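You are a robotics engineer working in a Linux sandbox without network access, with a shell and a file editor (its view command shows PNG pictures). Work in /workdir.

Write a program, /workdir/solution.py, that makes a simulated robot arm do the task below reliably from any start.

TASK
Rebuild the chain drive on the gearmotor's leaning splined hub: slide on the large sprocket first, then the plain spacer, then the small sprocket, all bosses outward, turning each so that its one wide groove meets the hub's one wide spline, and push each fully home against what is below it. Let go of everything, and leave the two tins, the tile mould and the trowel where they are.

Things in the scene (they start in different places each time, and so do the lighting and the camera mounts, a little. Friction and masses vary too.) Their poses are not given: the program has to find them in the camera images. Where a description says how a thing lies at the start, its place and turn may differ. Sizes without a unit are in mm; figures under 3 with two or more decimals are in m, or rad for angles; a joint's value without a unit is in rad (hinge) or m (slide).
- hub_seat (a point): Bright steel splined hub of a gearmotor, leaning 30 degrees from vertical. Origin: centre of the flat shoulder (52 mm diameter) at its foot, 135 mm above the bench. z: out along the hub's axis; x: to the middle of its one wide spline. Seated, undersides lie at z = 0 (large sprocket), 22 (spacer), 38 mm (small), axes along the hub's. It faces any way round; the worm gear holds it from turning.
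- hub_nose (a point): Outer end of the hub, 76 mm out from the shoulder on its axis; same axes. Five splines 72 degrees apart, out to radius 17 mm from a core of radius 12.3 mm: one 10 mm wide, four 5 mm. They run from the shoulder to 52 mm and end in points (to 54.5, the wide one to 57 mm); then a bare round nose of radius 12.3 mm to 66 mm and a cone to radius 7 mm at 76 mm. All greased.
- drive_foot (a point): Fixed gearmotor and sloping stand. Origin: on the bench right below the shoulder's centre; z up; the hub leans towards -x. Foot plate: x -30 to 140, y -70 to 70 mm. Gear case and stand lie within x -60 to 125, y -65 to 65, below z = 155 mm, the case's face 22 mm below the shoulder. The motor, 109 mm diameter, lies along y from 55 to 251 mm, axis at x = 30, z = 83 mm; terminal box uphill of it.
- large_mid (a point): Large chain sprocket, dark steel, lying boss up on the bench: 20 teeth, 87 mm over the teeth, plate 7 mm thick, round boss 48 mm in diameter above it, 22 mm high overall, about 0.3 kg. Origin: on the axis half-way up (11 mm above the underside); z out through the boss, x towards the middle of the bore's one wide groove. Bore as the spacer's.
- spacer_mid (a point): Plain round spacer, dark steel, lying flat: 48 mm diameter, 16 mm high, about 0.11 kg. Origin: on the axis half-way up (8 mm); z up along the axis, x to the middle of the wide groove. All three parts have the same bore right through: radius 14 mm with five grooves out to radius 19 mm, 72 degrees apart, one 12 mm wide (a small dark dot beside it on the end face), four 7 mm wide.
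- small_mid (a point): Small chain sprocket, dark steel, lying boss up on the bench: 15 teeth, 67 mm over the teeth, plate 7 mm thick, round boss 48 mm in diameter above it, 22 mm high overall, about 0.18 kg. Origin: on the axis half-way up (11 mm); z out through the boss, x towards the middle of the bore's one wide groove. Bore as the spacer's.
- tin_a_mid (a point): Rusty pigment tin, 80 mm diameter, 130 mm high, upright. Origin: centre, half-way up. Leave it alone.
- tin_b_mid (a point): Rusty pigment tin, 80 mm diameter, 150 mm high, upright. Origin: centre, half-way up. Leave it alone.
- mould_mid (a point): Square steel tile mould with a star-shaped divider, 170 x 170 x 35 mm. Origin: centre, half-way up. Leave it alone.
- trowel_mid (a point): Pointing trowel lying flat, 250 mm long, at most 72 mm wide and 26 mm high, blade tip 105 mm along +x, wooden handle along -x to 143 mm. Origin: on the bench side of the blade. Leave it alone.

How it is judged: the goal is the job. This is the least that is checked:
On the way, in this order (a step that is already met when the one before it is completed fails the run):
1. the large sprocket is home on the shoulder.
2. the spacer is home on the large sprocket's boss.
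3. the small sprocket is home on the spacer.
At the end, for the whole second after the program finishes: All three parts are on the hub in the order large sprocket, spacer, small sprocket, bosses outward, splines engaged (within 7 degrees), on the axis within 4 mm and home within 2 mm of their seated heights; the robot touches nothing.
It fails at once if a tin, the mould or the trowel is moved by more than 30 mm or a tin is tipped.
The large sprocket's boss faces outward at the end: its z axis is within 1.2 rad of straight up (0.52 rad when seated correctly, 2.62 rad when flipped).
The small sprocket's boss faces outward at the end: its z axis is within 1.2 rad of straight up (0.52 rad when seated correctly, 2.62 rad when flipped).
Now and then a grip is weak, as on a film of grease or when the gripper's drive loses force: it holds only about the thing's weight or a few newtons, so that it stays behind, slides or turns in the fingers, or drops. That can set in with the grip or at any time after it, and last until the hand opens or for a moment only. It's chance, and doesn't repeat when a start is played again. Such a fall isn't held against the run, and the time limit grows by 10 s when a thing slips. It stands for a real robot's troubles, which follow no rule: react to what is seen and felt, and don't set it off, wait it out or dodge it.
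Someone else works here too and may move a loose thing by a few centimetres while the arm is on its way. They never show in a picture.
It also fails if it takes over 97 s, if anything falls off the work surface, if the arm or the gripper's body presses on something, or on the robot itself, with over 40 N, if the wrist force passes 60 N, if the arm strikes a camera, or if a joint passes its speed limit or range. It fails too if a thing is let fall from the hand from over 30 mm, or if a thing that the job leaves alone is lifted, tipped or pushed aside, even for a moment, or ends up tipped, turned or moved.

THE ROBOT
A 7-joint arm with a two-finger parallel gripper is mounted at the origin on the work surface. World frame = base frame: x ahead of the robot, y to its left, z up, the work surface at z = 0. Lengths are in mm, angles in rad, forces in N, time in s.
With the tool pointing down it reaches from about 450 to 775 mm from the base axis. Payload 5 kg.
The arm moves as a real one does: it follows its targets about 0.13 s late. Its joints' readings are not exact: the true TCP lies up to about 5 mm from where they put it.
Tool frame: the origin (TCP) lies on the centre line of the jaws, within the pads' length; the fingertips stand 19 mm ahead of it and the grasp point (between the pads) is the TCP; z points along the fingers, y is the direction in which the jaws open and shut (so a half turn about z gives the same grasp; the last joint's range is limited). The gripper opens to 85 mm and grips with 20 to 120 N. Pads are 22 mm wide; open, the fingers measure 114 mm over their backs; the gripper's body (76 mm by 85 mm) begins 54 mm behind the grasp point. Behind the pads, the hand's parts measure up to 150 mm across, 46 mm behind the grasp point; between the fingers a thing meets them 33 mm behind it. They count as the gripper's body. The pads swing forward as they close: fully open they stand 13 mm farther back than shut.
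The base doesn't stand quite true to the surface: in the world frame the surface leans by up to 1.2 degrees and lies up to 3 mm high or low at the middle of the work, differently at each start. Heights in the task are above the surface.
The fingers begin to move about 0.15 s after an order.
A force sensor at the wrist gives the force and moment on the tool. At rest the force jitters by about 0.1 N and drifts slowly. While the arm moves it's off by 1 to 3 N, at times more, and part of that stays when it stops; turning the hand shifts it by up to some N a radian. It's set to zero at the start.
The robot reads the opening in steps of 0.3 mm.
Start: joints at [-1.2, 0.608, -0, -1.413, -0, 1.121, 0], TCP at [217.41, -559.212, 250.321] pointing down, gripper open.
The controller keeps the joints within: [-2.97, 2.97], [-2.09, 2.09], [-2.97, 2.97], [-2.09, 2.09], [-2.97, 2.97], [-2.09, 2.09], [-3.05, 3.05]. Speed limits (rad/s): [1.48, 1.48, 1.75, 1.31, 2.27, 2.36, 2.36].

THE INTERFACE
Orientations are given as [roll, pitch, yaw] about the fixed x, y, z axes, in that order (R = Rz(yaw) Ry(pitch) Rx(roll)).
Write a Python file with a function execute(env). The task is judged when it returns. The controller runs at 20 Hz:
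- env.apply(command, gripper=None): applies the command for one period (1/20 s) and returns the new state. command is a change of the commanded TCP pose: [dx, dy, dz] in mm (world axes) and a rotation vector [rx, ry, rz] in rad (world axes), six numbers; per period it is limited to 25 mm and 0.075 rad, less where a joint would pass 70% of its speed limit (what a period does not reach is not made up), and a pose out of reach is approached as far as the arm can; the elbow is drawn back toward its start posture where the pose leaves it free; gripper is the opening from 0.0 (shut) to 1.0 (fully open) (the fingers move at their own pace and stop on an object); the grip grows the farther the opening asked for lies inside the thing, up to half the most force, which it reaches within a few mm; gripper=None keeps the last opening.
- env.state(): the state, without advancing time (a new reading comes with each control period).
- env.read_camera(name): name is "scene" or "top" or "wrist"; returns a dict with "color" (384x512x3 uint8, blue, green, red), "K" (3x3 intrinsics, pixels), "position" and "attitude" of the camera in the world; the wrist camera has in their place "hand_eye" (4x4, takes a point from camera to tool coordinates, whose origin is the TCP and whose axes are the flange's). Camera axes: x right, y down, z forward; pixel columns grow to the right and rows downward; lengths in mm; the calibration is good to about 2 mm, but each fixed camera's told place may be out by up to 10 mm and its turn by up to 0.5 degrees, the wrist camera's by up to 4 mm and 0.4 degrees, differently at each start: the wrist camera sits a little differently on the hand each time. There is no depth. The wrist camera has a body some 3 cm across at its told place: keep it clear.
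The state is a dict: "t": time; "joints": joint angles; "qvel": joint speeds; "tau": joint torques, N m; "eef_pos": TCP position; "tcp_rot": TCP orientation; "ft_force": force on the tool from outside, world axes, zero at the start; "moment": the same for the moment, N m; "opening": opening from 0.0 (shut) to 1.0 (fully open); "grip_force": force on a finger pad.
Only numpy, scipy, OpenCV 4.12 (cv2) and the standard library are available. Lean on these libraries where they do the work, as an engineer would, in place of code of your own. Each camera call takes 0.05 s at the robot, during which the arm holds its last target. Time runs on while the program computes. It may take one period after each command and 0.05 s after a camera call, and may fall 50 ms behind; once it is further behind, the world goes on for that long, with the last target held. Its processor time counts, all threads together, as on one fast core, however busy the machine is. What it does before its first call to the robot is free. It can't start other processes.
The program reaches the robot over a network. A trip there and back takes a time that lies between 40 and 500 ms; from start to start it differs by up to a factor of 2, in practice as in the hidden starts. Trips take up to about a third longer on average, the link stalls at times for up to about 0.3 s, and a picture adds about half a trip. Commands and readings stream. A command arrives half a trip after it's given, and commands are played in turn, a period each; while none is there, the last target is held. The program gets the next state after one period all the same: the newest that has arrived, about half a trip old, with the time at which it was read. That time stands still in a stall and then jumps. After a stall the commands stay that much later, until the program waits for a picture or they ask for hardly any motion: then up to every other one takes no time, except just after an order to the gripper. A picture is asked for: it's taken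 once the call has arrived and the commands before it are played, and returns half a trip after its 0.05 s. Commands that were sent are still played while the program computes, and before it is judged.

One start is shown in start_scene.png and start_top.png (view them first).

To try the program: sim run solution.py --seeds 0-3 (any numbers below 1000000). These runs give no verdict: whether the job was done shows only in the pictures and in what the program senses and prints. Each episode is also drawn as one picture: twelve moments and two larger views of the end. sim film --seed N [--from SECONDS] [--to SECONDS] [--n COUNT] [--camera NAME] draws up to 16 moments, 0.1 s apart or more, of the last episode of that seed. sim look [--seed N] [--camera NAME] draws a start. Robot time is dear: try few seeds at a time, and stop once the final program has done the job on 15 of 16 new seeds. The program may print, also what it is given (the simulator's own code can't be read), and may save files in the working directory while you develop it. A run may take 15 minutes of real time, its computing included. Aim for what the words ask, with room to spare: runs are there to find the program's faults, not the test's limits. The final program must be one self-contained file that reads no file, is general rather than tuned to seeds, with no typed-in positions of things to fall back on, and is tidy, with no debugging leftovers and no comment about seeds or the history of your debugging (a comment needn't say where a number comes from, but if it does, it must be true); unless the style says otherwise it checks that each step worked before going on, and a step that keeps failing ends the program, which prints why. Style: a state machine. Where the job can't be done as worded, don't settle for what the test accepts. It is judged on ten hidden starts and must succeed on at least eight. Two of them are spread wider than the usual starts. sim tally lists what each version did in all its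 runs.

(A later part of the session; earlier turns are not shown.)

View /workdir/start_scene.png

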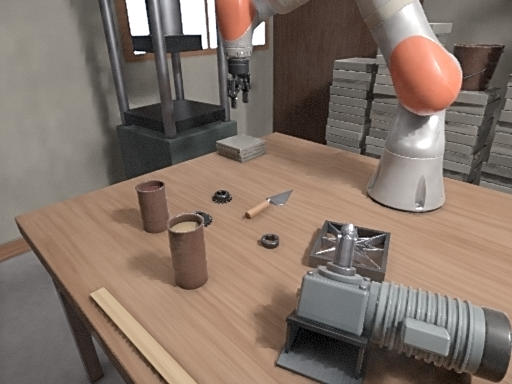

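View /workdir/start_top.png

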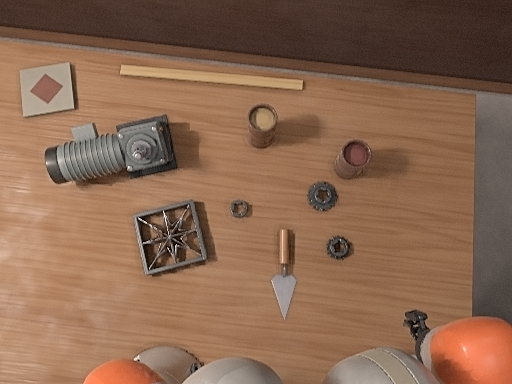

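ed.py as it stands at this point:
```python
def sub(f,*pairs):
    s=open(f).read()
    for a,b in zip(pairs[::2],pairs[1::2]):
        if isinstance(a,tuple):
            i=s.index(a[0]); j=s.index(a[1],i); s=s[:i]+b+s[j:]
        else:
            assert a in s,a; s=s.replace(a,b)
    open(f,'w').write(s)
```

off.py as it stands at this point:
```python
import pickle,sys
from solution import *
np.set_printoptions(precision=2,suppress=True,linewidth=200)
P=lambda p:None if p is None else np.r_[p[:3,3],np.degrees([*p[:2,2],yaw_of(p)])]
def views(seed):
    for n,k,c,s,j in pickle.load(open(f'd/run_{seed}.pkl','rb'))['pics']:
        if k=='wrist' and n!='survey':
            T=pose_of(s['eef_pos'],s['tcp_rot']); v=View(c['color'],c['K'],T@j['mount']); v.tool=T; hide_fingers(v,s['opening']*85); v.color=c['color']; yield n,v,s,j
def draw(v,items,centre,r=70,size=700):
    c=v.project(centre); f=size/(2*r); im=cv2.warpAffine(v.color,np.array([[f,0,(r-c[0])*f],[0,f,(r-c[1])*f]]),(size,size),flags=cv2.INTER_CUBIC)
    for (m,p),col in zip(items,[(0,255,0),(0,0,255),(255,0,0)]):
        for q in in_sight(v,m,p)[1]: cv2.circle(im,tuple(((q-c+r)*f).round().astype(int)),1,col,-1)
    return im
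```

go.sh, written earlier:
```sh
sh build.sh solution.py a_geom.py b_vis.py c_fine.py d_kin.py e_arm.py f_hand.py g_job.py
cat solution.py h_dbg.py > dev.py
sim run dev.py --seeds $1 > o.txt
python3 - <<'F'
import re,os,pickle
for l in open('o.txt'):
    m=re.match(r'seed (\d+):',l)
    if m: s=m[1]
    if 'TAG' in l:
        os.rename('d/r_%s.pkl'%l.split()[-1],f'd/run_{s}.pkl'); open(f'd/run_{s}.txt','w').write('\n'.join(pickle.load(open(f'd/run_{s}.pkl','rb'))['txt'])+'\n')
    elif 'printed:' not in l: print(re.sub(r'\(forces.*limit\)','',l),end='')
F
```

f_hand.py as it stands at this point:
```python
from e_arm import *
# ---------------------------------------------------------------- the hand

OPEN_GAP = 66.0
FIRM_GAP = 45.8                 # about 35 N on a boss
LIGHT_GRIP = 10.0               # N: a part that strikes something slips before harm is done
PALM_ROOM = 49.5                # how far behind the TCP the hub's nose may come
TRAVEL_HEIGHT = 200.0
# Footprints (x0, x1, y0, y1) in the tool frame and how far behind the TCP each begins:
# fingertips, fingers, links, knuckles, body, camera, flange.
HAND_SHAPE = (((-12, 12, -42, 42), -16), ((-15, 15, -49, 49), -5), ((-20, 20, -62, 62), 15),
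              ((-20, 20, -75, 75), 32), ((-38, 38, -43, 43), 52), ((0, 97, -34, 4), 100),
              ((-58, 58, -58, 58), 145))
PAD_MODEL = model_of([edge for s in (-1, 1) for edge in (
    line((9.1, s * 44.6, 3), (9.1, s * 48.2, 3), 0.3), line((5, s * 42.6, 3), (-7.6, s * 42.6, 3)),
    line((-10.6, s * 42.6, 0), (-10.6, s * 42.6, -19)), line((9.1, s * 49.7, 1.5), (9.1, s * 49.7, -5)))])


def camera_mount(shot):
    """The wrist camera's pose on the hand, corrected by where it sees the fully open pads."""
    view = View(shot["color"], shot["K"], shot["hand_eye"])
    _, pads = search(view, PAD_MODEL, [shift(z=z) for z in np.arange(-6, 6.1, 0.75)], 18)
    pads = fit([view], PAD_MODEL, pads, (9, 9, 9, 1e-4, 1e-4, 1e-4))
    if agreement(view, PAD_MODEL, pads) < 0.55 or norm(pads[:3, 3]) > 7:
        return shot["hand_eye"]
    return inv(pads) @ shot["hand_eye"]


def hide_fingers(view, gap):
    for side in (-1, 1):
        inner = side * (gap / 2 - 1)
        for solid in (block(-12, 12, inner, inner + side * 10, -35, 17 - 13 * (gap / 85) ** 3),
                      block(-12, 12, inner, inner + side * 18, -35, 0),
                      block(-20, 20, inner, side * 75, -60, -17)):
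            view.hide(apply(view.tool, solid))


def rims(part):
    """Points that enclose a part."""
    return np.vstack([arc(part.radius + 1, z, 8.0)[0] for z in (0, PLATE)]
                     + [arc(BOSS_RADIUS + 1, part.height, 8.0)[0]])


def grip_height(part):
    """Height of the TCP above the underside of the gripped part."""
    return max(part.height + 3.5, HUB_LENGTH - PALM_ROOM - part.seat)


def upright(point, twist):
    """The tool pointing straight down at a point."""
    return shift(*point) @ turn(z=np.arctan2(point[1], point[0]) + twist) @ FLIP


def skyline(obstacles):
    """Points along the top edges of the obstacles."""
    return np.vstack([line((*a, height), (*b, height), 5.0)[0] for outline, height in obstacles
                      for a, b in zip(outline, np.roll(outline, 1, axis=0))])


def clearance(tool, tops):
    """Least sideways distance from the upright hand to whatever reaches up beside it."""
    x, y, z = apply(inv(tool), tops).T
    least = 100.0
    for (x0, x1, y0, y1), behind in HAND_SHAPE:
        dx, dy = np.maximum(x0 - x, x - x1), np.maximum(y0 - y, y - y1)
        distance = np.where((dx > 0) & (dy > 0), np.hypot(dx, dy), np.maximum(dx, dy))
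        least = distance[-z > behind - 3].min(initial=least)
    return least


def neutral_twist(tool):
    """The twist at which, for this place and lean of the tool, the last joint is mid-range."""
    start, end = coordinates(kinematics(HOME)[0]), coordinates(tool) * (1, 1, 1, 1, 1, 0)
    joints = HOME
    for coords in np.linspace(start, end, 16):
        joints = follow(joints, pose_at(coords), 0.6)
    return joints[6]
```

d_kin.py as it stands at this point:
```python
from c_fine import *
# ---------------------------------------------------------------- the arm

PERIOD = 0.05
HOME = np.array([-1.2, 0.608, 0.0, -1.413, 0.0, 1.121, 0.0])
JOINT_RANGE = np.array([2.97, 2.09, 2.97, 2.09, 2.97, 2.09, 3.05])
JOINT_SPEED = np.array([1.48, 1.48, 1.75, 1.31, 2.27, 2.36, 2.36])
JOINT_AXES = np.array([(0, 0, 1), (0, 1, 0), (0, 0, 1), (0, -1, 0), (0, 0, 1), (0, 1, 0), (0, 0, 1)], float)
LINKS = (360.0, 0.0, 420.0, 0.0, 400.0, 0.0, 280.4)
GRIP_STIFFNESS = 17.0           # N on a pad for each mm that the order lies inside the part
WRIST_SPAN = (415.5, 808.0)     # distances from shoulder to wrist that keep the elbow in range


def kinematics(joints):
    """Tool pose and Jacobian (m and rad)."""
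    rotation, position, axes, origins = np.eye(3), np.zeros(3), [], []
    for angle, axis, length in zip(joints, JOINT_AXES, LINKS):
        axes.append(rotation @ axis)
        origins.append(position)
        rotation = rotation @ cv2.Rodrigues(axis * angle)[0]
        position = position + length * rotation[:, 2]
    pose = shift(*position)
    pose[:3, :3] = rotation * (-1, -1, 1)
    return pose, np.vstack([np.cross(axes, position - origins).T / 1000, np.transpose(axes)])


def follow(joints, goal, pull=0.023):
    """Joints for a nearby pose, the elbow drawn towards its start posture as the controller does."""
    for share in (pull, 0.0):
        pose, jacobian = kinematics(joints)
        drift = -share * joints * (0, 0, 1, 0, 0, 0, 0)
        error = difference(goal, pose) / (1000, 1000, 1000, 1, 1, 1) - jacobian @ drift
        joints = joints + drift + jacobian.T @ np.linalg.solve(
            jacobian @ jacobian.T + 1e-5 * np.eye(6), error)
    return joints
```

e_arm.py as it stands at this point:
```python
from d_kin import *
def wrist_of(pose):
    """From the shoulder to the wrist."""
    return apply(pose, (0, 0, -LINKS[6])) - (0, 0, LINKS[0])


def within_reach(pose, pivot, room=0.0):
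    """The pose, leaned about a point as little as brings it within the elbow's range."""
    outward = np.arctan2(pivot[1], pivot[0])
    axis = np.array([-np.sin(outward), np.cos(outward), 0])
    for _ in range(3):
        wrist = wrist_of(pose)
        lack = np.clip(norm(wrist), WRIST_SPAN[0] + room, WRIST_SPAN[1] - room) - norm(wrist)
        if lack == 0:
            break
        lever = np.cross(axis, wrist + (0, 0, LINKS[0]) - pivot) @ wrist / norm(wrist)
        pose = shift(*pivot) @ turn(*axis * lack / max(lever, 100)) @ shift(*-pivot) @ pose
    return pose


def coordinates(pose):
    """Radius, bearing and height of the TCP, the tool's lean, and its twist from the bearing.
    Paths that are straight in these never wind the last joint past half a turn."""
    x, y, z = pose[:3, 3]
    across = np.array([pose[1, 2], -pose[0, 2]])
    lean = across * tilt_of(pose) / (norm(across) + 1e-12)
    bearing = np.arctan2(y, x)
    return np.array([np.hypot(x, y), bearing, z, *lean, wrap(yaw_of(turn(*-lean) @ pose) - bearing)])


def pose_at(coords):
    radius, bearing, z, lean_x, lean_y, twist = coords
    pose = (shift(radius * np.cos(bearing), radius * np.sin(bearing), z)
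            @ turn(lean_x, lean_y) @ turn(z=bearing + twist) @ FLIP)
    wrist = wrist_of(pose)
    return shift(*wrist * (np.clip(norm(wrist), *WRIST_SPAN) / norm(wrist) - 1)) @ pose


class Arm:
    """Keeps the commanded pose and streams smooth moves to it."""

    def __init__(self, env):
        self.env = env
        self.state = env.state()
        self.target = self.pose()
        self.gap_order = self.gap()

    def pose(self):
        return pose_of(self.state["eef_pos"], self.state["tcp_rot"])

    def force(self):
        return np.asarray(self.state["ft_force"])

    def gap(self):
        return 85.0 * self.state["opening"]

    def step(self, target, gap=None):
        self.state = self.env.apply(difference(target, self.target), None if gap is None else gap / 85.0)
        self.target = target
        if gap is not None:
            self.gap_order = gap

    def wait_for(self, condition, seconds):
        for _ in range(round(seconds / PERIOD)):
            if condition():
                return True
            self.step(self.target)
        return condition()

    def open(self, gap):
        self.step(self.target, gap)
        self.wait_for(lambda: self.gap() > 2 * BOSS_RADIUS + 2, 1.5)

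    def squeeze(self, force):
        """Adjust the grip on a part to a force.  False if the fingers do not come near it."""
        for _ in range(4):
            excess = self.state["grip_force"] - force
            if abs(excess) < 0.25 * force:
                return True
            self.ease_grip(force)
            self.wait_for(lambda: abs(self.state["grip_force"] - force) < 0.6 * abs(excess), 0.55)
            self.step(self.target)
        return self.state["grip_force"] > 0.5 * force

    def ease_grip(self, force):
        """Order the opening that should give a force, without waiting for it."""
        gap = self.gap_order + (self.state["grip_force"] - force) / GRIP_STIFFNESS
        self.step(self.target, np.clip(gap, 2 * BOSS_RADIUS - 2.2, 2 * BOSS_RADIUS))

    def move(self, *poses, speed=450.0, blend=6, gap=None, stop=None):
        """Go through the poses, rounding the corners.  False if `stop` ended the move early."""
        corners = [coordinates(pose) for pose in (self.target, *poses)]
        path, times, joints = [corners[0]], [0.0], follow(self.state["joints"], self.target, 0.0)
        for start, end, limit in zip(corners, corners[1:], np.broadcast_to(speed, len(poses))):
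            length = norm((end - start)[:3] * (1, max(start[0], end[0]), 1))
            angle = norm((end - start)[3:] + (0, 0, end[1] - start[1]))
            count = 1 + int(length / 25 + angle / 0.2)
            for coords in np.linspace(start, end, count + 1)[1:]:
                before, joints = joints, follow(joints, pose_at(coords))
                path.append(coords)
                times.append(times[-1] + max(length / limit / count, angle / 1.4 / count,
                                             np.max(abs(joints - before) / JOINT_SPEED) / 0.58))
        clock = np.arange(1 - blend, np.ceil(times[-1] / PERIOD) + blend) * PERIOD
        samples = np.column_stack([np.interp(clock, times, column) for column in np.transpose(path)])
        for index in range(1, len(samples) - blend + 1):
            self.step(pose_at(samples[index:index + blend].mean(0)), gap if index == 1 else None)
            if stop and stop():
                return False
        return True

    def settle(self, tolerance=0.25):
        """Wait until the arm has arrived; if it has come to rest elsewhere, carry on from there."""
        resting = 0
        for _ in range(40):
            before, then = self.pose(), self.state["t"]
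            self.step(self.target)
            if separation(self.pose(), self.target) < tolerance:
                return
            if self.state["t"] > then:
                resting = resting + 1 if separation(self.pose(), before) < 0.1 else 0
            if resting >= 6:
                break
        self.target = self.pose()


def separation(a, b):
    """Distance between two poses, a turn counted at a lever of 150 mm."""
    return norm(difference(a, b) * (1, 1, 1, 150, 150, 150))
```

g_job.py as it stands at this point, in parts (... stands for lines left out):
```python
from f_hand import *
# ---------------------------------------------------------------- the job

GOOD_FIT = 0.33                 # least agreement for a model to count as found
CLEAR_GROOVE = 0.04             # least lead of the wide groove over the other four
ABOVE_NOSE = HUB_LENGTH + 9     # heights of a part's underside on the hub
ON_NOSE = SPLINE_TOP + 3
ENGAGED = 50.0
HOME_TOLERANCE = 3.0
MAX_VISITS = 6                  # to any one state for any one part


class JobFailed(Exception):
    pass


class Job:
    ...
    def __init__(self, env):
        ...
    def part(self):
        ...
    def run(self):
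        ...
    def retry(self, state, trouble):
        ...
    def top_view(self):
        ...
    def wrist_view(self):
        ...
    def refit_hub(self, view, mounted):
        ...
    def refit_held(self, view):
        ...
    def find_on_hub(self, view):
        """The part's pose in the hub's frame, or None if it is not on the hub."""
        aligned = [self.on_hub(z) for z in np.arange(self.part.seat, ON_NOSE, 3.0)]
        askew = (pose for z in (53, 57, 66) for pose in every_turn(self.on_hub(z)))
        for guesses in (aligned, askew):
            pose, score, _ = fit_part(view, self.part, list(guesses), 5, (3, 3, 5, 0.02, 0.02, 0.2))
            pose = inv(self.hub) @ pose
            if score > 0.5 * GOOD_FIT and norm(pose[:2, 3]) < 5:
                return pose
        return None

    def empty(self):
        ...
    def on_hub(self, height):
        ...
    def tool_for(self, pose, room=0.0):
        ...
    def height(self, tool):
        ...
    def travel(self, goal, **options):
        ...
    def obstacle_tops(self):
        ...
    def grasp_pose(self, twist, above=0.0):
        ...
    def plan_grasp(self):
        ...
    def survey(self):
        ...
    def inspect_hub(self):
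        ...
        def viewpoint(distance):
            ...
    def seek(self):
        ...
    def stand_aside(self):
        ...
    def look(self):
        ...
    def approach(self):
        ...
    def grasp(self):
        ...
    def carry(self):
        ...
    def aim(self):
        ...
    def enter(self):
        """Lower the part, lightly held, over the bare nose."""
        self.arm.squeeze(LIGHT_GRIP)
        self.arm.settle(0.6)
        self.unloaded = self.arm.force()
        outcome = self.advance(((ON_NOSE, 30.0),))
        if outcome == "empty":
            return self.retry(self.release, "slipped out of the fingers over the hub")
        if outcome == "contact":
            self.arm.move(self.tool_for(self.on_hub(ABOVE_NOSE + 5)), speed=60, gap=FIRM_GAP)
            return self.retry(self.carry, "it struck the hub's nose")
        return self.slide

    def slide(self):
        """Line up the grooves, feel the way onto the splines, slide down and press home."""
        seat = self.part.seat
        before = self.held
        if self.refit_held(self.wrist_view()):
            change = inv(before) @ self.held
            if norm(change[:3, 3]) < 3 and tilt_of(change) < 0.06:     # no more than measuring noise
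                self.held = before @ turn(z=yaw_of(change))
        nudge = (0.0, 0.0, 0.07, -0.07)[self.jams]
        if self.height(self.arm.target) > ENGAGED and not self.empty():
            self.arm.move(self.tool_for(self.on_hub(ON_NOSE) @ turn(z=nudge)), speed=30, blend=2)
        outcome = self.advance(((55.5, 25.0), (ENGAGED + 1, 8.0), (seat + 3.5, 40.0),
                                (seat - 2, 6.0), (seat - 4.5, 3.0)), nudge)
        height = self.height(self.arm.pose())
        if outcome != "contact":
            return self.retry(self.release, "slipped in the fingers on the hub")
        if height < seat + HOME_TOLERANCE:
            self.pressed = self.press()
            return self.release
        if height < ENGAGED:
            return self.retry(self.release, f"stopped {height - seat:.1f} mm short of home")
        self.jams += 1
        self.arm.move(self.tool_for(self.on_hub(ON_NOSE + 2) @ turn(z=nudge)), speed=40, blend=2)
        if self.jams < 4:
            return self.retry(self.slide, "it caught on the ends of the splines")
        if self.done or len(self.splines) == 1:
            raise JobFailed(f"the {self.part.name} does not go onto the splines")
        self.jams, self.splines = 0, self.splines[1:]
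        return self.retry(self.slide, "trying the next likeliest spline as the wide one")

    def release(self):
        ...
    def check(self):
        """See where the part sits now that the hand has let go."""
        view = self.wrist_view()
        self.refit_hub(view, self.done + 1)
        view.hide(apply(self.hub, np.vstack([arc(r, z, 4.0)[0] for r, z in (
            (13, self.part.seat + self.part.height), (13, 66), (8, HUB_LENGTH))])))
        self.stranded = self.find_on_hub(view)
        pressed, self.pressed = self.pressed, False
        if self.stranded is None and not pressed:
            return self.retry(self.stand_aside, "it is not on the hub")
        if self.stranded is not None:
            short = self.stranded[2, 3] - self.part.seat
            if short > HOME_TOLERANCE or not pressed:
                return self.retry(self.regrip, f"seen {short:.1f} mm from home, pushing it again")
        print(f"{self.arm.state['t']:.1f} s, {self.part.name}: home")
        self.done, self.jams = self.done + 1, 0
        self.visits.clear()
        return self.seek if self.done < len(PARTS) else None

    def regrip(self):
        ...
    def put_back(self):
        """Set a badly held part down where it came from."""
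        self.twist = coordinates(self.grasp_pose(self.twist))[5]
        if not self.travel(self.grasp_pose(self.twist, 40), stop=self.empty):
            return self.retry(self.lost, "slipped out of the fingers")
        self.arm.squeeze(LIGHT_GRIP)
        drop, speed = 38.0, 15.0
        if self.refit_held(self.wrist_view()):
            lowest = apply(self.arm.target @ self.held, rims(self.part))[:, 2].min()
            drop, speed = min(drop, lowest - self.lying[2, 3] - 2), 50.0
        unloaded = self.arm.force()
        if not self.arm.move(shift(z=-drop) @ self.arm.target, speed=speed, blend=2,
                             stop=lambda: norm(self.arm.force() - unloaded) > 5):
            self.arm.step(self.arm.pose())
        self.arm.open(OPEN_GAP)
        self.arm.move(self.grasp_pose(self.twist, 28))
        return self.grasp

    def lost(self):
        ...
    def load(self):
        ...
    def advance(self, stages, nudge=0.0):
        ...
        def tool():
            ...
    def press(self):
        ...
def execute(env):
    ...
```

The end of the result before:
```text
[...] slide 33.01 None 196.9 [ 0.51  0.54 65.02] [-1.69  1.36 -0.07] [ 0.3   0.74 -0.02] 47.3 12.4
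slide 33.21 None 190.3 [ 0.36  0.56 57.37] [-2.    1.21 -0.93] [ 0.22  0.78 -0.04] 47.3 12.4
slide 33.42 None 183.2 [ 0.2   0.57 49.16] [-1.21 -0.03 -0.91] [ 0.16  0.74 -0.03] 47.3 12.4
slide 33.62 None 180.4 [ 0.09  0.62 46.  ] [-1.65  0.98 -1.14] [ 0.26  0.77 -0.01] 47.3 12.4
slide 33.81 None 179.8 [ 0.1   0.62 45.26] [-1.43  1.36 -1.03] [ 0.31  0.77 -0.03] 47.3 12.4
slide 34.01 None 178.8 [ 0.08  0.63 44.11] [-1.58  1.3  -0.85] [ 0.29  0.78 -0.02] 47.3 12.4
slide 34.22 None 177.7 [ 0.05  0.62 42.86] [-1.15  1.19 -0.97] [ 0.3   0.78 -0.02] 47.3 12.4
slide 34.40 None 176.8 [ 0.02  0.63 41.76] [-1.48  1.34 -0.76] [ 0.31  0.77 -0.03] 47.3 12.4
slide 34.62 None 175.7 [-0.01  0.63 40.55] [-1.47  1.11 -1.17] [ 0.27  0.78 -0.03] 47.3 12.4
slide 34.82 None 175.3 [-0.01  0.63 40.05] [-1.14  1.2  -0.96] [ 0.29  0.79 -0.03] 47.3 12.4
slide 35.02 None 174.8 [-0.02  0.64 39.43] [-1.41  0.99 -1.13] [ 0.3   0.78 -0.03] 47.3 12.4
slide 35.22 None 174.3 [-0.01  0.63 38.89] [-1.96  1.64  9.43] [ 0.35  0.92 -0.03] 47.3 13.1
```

```bash
cd /workdir; python3 - <<'E'
from ed import sub
sub('f_hand.py',"TRAVEL_HEIGHT = 200.0","TRAVEL_HEIGHT = 220.0")
sub('d_kin.py',"GRIP_STIFFNESS = 17.0","GRIP_STIFFNESS = 16.5")
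sub('e_arm.py',("    def squeeze(","    def move(self"),'''    def gap_for(self, force):
        """The opening to order for a grip force.  Counted from where the fingers stand if a weak
        drive has left them short of the last order."""
        present = self.state["grip_force"]
        order = max(self.gap_order, self.gap() - present / 50 - 0.3)
        return float(np.clip(order + (present - force) / GRIP_STIFFNESS, 0, 85))

    def squeeze(self, force):
        """Trim the grip on a part to about a force.  False if it stays far weaker."""
        def near():
            return abs(self.state["grip_force"] - force) < 0.3 * force

        for _ in range(2):
            if not near():
                self.step(self.target, self.gap_for(force))
                self.wait_for(near, 0.5)
        return self.state["grip_force"] > 0.4 * force

''',
"        path, times, joints =","""        for start, end in zip(corners, corners[1:]):
            if abs(wrap(end[5] - start[5])) < 0.2:      # no full turn for a small correction
                end[5] = start[5] + wrap(end[5] - start[5])
        path, times, joints =""")
sub('g_job.py',
('        """Lower the part, lightly held','    def slide'),'''        """Lower the part over the bare nose."""
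        aimed = self.arm.target
        self.arm.settle(0.6)
        if separation(self.arm.pose(), aimed) > 5:
            return self.retry(self.put_back, "the arm cannot line it up with this grasp")
        self.unloaded = self.arm.force()
        outcome = self.advance(((ON_NOSE + 2, 22.0),))
        if outcome == "empty":
            return self.retry(self.release, "slipped out of the fingers over the hub")
        if outcome == "contact":
            self.arm.move(self.tool_for(self.on_hub(ABOVE_NOSE + 5)), speed=60, blend=2)
            return self.retry(self.carry, "it struck the hub's nose")
        self.arm.squeeze(LIGHT_GRIP)
        return self.slide

''',
"""            if norm(change[:3, 3]) < 3 and tilt_of(change) < 0.06:     # no more than measuring noise
                self.held = before @ turn(z=yaw_of(change))""",
"""            if norm(change[:3, 3]) < 3.5 and tilt_of(change) < 0.06:   # measuring noise, not a slip
                self.held = before @ shift(*change[:3, 3] / 2) @ turn(z=yaw_of(change))""",
("            pose, score, _ = fit_part(view, self.part, list","        return None"),'''            pose, _, _ = fit_part(view, self.part, list(guesses), 5, (3, 3, 5, 0.02, 0.02, 0.2))
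            x, y, z = apply(inv(self.hub), pose[:3, 3])
            if (agreement(view, PART_MODELS[self.part], pose) > 0.55 * GOOD_FIT
                    and np.hypot(x, y) < 5 and z > self.part.seat - SEEN_HOME):
                return inv(self.hub) @ pose
''',
"HOME_TOLERANCE = 3.0\n","FELT_HOME, SEEN_HOME = 3.5, 5.0     # how well touch and sight know a part's height on the hub\n",
"seat + HOME_TOLERANCE","seat + FELT_HOME","short > HOME_TOLERANCE","short > SEEN_HOME",
"        self.twist = coordinates(self.grasp_pose(self.twist))[5]\n","")
E
sh go.sh 5-12;  grep -E "advance c|advance e|find_on|plan_g|spline_t" d/run_{5,6,7,8,9,10,11,12}.txt | cut -c7-
```

```text
seed 5: ran (52.79 s, 1.48 s of it while the program computed)
  peaks : {'wrist_N': 26.59, 'joint_speed': 0.6}
    22.1 s, large sprocket: home
    37.7 s, spacer: home
    51.4 s, small sprocket: home
    All three parts are home.
seed 6: ran (53.55 s, 1.46 s of it while the program computed)
  peaks : {'wrist_N': 24.7, 'joint_speed': 0.59}
    21.3 s, large sprocket: home
    37.6 s, spacer: home
    52.1 s, small sprocket: home
    All three parts are home.
seed 7: ran (58.37 s, 1.49 s of it while the program computed)
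  peaks : {'wrist_N': 27.99, 'joint_speed': 0.59}
    24.7 s, large sprocket: home
    41.4 s, spacer: home
    56.9 s, small sprocket: home
    All three parts are home.
seed 8: ran (62.77 s, 1.58 s of it while the program computed)
  peaks : {'wrist_N': 31.07, 'joint_speed': 0.59}; upsets: ['large was moved 16 mm at 8.7 s']
    10.0 s, large sprocket: it has moved
    23.2 s, large sprocket: home
    39.7 s, spacer: home
    46.2 s, small sprocket: slipped out of the fingers
    61.3 s, small sprocket: home
    All three parts are home.
seed 9: ran (56.83 s, 1.47 s of it while the program computed)
  peaks : {'wrist_N': 27.38, 'joint_speed': 0.59}; upsets: ['large was moved 22 mm at 7.7 s']
    9.0 s, large sprocket: it has moved
    22.3 s, large sprocket: home
    39.1 s, spacer: home
    55.4 s, small sprocket: home
    All three parts are home.
seed 10: ran (56.8 s, 1.6 s of it while the program computed)
  peaks : {'wrist_N': 23.92, 'joint_speed': 0.6}
    10.9 s, large sprocket: slipped out of the fingers
    25.1 s, large sprocket: home
    40.4 s, spacer: home
    55.4 s, small sprocket: home
    All three parts are home.
seed 11: ran (58.96 s, 1.5 s of it while the program computed)
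  peaks : {'wrist_N': 23.35, 'joint_speed': 0.59}
    24.0 s, large sprocket: home
    41.0 s, spacer: home
    57.5 s, small sprocket: home
    All three parts are home.
seed 12: ran (58.48 s, 1.52 s of it while the program computed)
  peaks : {'wrist_N': 29.27, 'joint_speed': 0.6}
    22.6 s, large sprocket: home
    42.2 s, spacer: home
    57.0 s, small sprocket: home
    All three parts are home.
seed 5 drawn, picture: /workdir/pics/film_41_5.png
seed 6 drawn, picture: /workdir/pics/film_41_6.png
seed 7 drawn, picture: /workdir/pics/film_41_7.png
seed 8 drawn, picture: /workdir/pics/film_41_8.png
seed 9 drawn, picture: /workdir/pics/film_41_9.png
seed 10 drawn, picture: /workdir/pics/film_41_10.png
seed 11 drawn, picture: /workdir/pics/film_41_11.png
seed 12 drawn, picture: /workdir/pics/film_41_12.png
8 run
5.txt:5.24    spline_turns [ 2.54 -2.77  1.66  2.26]
5.txt:7.98    plan_grasp [ 0.2  51.68] [5.23 2.96]
5.txt:20.73    advance contact h -0.61 [-1.13 -0.89 18.25] [ 0.35  0.61 -0.09 -1.79 -0.03  0.22  2.12]
5.txt:22.14    find_on_hub [-0.99  0.21  0.4   0.57 -0.07 -0.07]
5.txt:24.76    plan_grasp [-1.1  26.62] [ 4.23 -1.43]
5.txt:36.28    advance contact h 22.03 [-1.51 -0.07 13.  ] [ 0.4   0.58 -0.12 -1.79 -0.16  0.27  1.56]
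5.txt:37.72    find_on_hub [-0.77 -0.24 23.27  0.09 -0.65 -0.34]
5.txt:40.09    plan_grasp [-0.1  83.04] [4.82 1.31]
5.txt:50.02    advance contact h 38.60 [-1.07 -0.8  13.17] [ 0.38  0.53 -0.1  -1.82 -0.08  0.3   1.43]
5.txt:51.38    find_on_hub [-0.15 -0.39 38.8  -0.51  0.81  0.43]
6.txt:5.11    spline_turns [2.74 3.03 1.96 1.77]
6.txt:7.71    plan_grasp [ 0.   26.49] [6.56 5.73]
6.txt:19.60    advance contact h -1.09 [-0.87  1.86 17.79] [ 0.01  0.56  0.12 -1.91 -0.02  0.15  0.08]
6.txt:21.27    find_on_hub [-0.91 -0.09  0.14 -0.13 -0.06  0.12]
6.txt:24.02    plan_grasp [ 0.   91.35] [5.38 7.18]
6.txt:36.06    advance contact h 21.76 [-2.4   1.29 15.78] [ 0.12  0.52  0.01 -1.9   0.09  0.23  2.19]
6.txt:37.60    find_on_hub [-1.68 -1.1  24.86  0.83 -0.58 -0.26]
6.txt:39.40    plan_grasp [-1.7  25.15] [5.77 6.62]
6.txt:50.83    advance contact h 37.51 [-2.68  0.01 23.84] [-0.04  0.47  0.18 -1.95 -0.14  0.21  0.04]
6.txt:52.08    find_on_hub [-0.02 -0.25 38.95 -0.35 -0.73  0.49]
7.txt:5.38    spline_turns [ 2.54 -1.24  1.96  2.53]
7.txt:8.87    plan_grasp [ 0.9  21.53] [1.2 2.7]
7.txt:23.10    advance contact h -1.33 [-2.27 -0.21 22.08] [ 0.45  0.59 -0.15 -1.82 -0.15  0.22  1.03]
7.txt:24.80    find_on_hub None
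7.txt:27.38    plan_grasp [ 1.2  27.35] [-0.69  2.74]
7.txt:39.95    advance contact h 21.80 [-3.39 -0.6  25.33] [ 0.46  0.56 -0.16 -1.85 -0.06  0.22  1.63]
7.txt:41.40    find_on_hub [-1.32 -0.79 22.9   0.03  1.27  0.19]
7.txt:44.09    plan_grasp [-0.4  26.45] [3.41 0.63]
7.txt:55.39    advance contact h 38.10 [-2.2   2.55  8.16] [ 0.35  0.49 -0.02 -1.88 -0.32  0.25 -1.73]
7.txt:56.93    find_on_hub [-1.84  1.25 39.4  -0.28 -0.32 -0.69]
8.txt:5.49    spline_turns [2.38 2.29 1.76 1.03]
8.txt:8.08    plan_grasp [-0.6  30.87] [1.98 6.05]
8.txt:21.41    advance contact h -0.81 [-2.75  0.86 24.46] [ 0.18  0.58  0.13 -1.89  0.07  0.16  1.03]
8.txt:23.23    find_on_hub [-1.21 -0.07  0.22  0.02  0.48  0.14]
8.txt:25.76    plan_grasp [ 0.   44.22] [0.61 5.39]
8.txt:38.20    advance contact h 21.62 [-1.72  0.45 13.66] [ 0.24  0.54  0.07 -1.88  0.14  0.23  2.24]
8.txt:39.71    find_on_hub [-1.8  -0.64 23.15  0.33  0.15  0.1 ]
8.txt:42.40    plan_grasp [-2.   24.76] [1.72 6.58]
8.txt:47.91    plan_grasp [-2.   25.42] [1.72 6.58]
8.txt:59.81    advance contact h 38.50 [-2.16  3.15 19.28] [ 0.04  0.5   0.29 -1.93 -0.23  0.22 -0.29]
8.txt:61.33    find_on_hub [-0.05  0.4  39.68 -0.73  0.38 -0.71]
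9.txt:4.83    spline_turns [2.36 1.34 1.67 0.08]
9.txt:7.20    plan_grasp [-0.1  42.52] [-3.93 -2.19]
9.txt:20.70    advance contact h -0.47 [-3.35  1.97 26.53] [-0.19  0.65  0.28 -1.77  0.14  0.28 -1.73]
9.txt:22.33    find_on_hub [-1.14 -0.79 -0.61  0.18 -0.02 -0.26]
9.txt:24.82    plan_grasp [ 1.1  28.57] [-8.27 -0.82]
9.txt:37.42    advance contact h 20.73 [-2.57  0.77 14.87] [-0.07  0.59  0.15 -1.8   0.26  0.28  0.91]
9.txt:39.08    find_on_hub [-0.38 -0.77 21.41 -1.88  1.4  -2.48]
9.txt:41.57    plan_grasp [ 0.7  54.33] [-6.26 -4.44]
9.txt:54.01    advance contact h 38.64 [-2.74 -0.35 23.09] [-0.11  0.54  0.17 -1.82  0.28  0.33  2.22]
9.txt:55.38    find_on_hub [-1.78 -0.59 38.63  0.59  0.62  0.34]
10.txt:5.09    spline_turns [2.53 0.08 1.81 2.59]
10.txt:8.11    plan_grasp [-0.5  46.91] [ 4.73 -0.46]
10.txt:12.49    plan_grasp [-0.5  45.98] [ 4.73 -0.46]
10.txt:23.72    advance contact h -1.26 [-4.42 -0.13 26.81] [ 0.11  0.61 -0.01 -1.8  -0.07  0.2   0.48]
10.txt:25.08    find_on_hub [-0.68 -0.02  1.44 -0.71 -0.13 -0.18]
10.txt:27.19    plan_grasp [-1.   27.08] [3.35 0.42]
10.txt:39.06    advance contact h 22.05 [-2.18  0.08 12.4 ] [ 0.08  0.57  0.02 -1.82 -0.08  0.21  0.02]
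10.txt:40.40    find_on_hub [-1.38  0.46 20.11 -2.26 -0.71 -0.27]
10.txt:42.41    plan_grasp [ 0.3  44.57] [ 5.17 -0.58]
10.txt:54.19    advance contact h 37.61 [-2.43  0.52 22.02] [ 0.12  0.52 -0.04 -1.83  0.06  0.27  2.1 ]
10.txt:55.38    find_on_hub [-1.43 -0.75 39.14 -0.18  0.04 -0.13]
11.txt:5.67    spline_turns [ 2.09 -2.18  1.32  2.85]
11.txt:8.66    plan_grasp [ 0.1  32.71] [14.95  1.48]
11.txt:22.45    advance contact h -0.99 [-0.98 -1.03 22.33] [ 0.45  0.53 -0.23 -2.02 -0.23  0.08  2.09]
11.txt:24.09    find_on_hub None
11.txt:26.74    plan_grasp [-0.5  75.25] [12.85  2.53]
11.txt:39.42    advance contact h 21.62 [-2.65  0.8  13.28] [ 0.36  0.49 -0.1  -2.   -0.61  0.19 -1.5 ]
11.txt:41.03    find_on_hub [-1.86  0.33 23.71 -0.29  1.38 -1.07]
11.txt:44.18    plan_grasp [ 0.9  21.47] [15.5  -3.51]
11.txt:56.17    advance contact h 37.35 [-2.63  1.   23.49] [ 0.47  0.43 -0.23 -2.04 -0.28  0.18  0.6 ]
11.txt:57.53    find_on_hub [-0.05  0.41 38.73 -0.62  0.36 -1.11]
12.txt:5.58    spline_turns [ 2.37 -0.93  1.61 -2.19]
12.txt:8.86    plan_grasp [ -0.7 100. ] [ 4.63 -5.86]
12.txt:21.18    advance contact h -0.89 [-2.75 -0.84 24.33] [ 0.57  0.58 -0.2  -1.9  -0.33  0.2   1.76]
12.txt:22.61    find_on_hub [-0.34 -0.22  1.78 -0.42  0.6   0.69]
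12.txt:25.44    plan_grasp [-2.3   9.98] [-1.94 -1.98]
12.txt:40.85    advance contact h 20.36 [-3.95 -0.44 24.64] [ 0.47  0.52 -0.09 -1.95 -0.62  0.17 -0.64]
12.txt:42.22    find_on_hub [-1.39  1.02 24.56  0.13  0.73 -0.21]
12.txt:44.92    plan_grasp [ 0.   65.92] [ 2.32 -4.31]
12.txt:55.83    advance contact h 38.03 [-2.5  -0.82 24.14] [ 0.63  0.48 -0.28 -1.96 -0.16  0.2   1.85]
12.txt:57.05    find_on_hub [-0.45 -0.76 38.73 -0.48  0.87  0.02]
```

```bash
cd /workdir; cat > audit.py <<'E'
from off import *
import glob,os
I=[]
for s in sys.argv[1:]:
    r=pickle.load(open(f'd/run_{s}.pkl','rb')); pk={}
    for n,c,g,st in r['log']: pk[n]=max(pk.get(n,0),norm(st['ft_force']))
    Q=np.array([st['joints'] for *_,st in r['log']])
    f=max(glob.glob(f'pics/film_*_{s}.png'),key=os.path.getmtime); im=cv2.imread(f)
    tops=[c for n,k,c,_,_ in r['pics'] if k=='top']; c=tops[0]; v=View(c['color'],c['K'],pose_of(c['position'],c['attitude']))
    _,ob=find_fixtures(v); pts=[(*o.mean(0),h) for o,h in ob[4:]]+[(*a,h) for a,h in find_tins(v)]
    p=v.project(np.array(pts)).astype(np.float32); g=[cv2.Laplacian(cv2.GaussianBlur(np.log(t['color'][...,1]+8.),(0,0),1),-1) for t in(tops[0],tops[-1])]; g=[np.clip(128+400*x,0,255).astype(np.uint8) for x in g]
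    q=cv2.calcOpticalFlowPyrLK(*g,p,None,winSize=(25,25),maxLevel=1)[0]
    print(s,' '.join('%s %.0f'%(k[:5],x) for k,x in pk.items()),'| q4 %.3f q7 %.2f'%(abs(Q[:,3]).max(),abs(Q[:,6]).max()),'moved mm',(norm(q-p,axis=1)*2.7).round(1))
    I.append(cv2.putText(im[725:1095,150:520].copy(),s,(5,25),0,.8,(0,255,0),2))
while len(I)%4: I.append(I[0]*0)
cv2.imwrite('m.png',np.vstack([np.hstack(I[i:i+4]) for i in range(0,len(I),4)]))
E
python3 audit.py 5 6 7 8 9 10 11 12
cat > t6.py <<'E'
from off import *
I=[]
for seed in range(1,13):
  for n,v,s,j in views(seed):
    if n=='check' and j['done']<2:
        J=Job.__new__(Job); J.hub,J.splines,J.done=j['hub'],j['splines'],j['done']; J.refit_hub(v,J.done+1)
        v.hide(apply(J.hub,np.vstack([arc(r,z,4.)[0] for r,z in((13,22),(13,66),(8,76))])))
        out=[]
        for d in (0,1):
            part=PARTS[J.done+d]; m=PART_MODELS[part]
            p,_,_=fit_part(v,part,[J.on_hub(z) for z in np.arange(part.seat,60,3.)],5,(3,3,5,.02,.02,.2)); out+=[P(inv(J.on_hub(0))@p)[[0,1,2,5]],round(agreement(v,m,p),2)]
            if d==0 and J.done==0 and seed in(1,7,11): I.append(draw(v,[(m,p)],apply(J.hub,(0,0,15)),80,493))
        print(seed,J.done,*out)
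m=cv2.imread('m.png'); cv2.imwrite('m.png',np.vstack([m[:,:1479],np.hstack(I)]))
E
python3 t6.py
```

View /workdir/m.png

```text
5 inspe 5 look 4 appro 4 grasp 16 carry 14 aim 4 enter 4 slide 16 relea 27 check 2 | q4 1.961 q7 2.20 moved mm [0.1 0.5 0.1 0.1]
6 inspe 4 look 4 appro 4 grasp 13 carry 14 aim 5 enter 4 slide 23 relea 26 check 3 | q4 2.064 q7 2.28 moved mm [0.1 0.1 0.2 0.6]
7 inspe 6 look 5 appro 4 grasp 17 carry 24 aim 4 enter 4 slide 25 relea 30 check 2 | q4 2.036 q7 2.23 moved mm [0.3 0.1 0.3 0.1]
8 inspe 8 look 4 appro 6 grasp 19 carry 15 aim 5 enter 4 slide 22 relea 30 check 3 lost 8 | q4 2.066 q7 2.33 moved mm [0.1 0.1 0.1 0. ]
9 inspe 5 look 5 appro 4 grasp 13 carry 19 aim 4 enter 5 slide 25 relea 29 check 3 | q4 1.974 q7 2.26 moved mm [0.1 0.2 0.1 0. ]
10 inspe 4 look 5 appro 7 grasp 13 carry 15 lost 8 aim 5 enter 3 slide 25 relea 23 check 2 | q4 2.055 q7 2.14 moved mm [0.  0.1 0.  0. ]
11 inspe 4 look 3 appro 7 grasp 13 carry 17 aim 4 enter 4 slide 23 relea 24 check 3 | q4 2.080 q7 2.64 moved mm [0.4 0.2 0.1 0.1]
12 inspe 6 look 4 appro 4 grasp 15 carry 17 aim 4 enter 3 slide 24 relea 30 check 3 | q4 2.033 q7 2.52 moved mm [0.1 0.1 0.1 0.1]
1 0 [ -1.14  -2.65  -3.31 148.99] 0.15 [  0.84   0.13  12.96 148.54] 0.29
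1 1 [-0.99 -0.02 22.75 -1.32] 0.36 [ 0.53 -0.5  32.22  4.82] 0.11
2 0 [-1.23  0.01 -0.07  1.82] 0.23 [-1.26 -0.21  8.06  1.89] 0.44
2 1 [-1.27  0.07 22.56  0.64] 0.39 [  -2.96    0.39   39.72 -142.87] 0.12
3 0 [ 1.3  -0.67 -0.15 -0.66] 0.41 [-3.26  2.17 23.35 68.06] 0.27
3 1 [  1.69   0.15  20.92 -72.82] 0.39 [-3.7  -0.73 41.64  4.02] 0.09
4 0 [-0.36  0.47  1.06 72.24] 0.37 [-0.25 -0.88 33.36  2.35] 0.24
4 1 [-1.94  5.16 20.69 -0.21] 0.33 [ 2.69 -3.75 43.11  2.26] 0.09
5 0 [ 0.84 -0.56  0.4  -0.07] 0.37 [ 2.19  2.59 37.75 -0.77] 0.18
5 1 [   0.84    0.05   23.43 -140.67] 0.31 [ 1.05  3.5  35.18  5.05] 0.13
6 0 [0.89 0.2  0.14 0.12] 0.43 [ -0.2    0.25  11.85 -68.9 ] 0.36
6 1 [ 1.47  1.22 24.65 -0.11] 0.46 [  0.09  -0.9   42.07 -71.76] 0.09
7 0 [ -0.31  -0.97   0.59 -68.62] 0.14 [ 3.64  1.69 41.34 78.59] 0.22
7 1 [ 0.09 -1.54 22.24 72.48] 0.42 [ -2.92   2.21  54.67 -73.52] 0.1
8 0 [0.74 0.95 0.22 0.14] 0.4 [-3.35  0.22 19.87 69.63] 0.24
8 1 [ 0.77  1.85 23.33  0.25] 0.39 [  0.04   1.26  34.87 145.94] 0.08
9 0 [-1.04  0.93 -0.61 -0.26] 0.35 [ 2.55  3.88 20.27 70.01] 0.28
9 1 [ -0.07   0.54  19.79 -69.69] 0.31 [ -0.88   0.08  46.32 138.87] 0.08
10 0 [-0.68  0.04  1.44 -0.18] 0.41 [-0.92  0.19  6.69 -0.47] 0.41
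10 1 [ -1.92   0.4   16.95 145.63] 0.36 [-0.44 -0.42 42.7  -1.17] 0.11
11 0 [  1.05  -0.96  -0.27 148.58] 0.17 [ -1.22  -2.3   14.43 138.27] 0.31
11 1 [ 0.77 -1.69 23.6  -1.08] 0.38 [ 0.09  0.27 29.27  0.85] 0.12
12 0 [-0.02 -0.41  1.78  0.69] 0.32 [ 0.54 -0.01 11.63 -2.03] 0.31
12 1 [-0.63 -0.36 20.41  0.94] 0.39 [ -1.35   2.04  36.3  -73.09] 0.07
```

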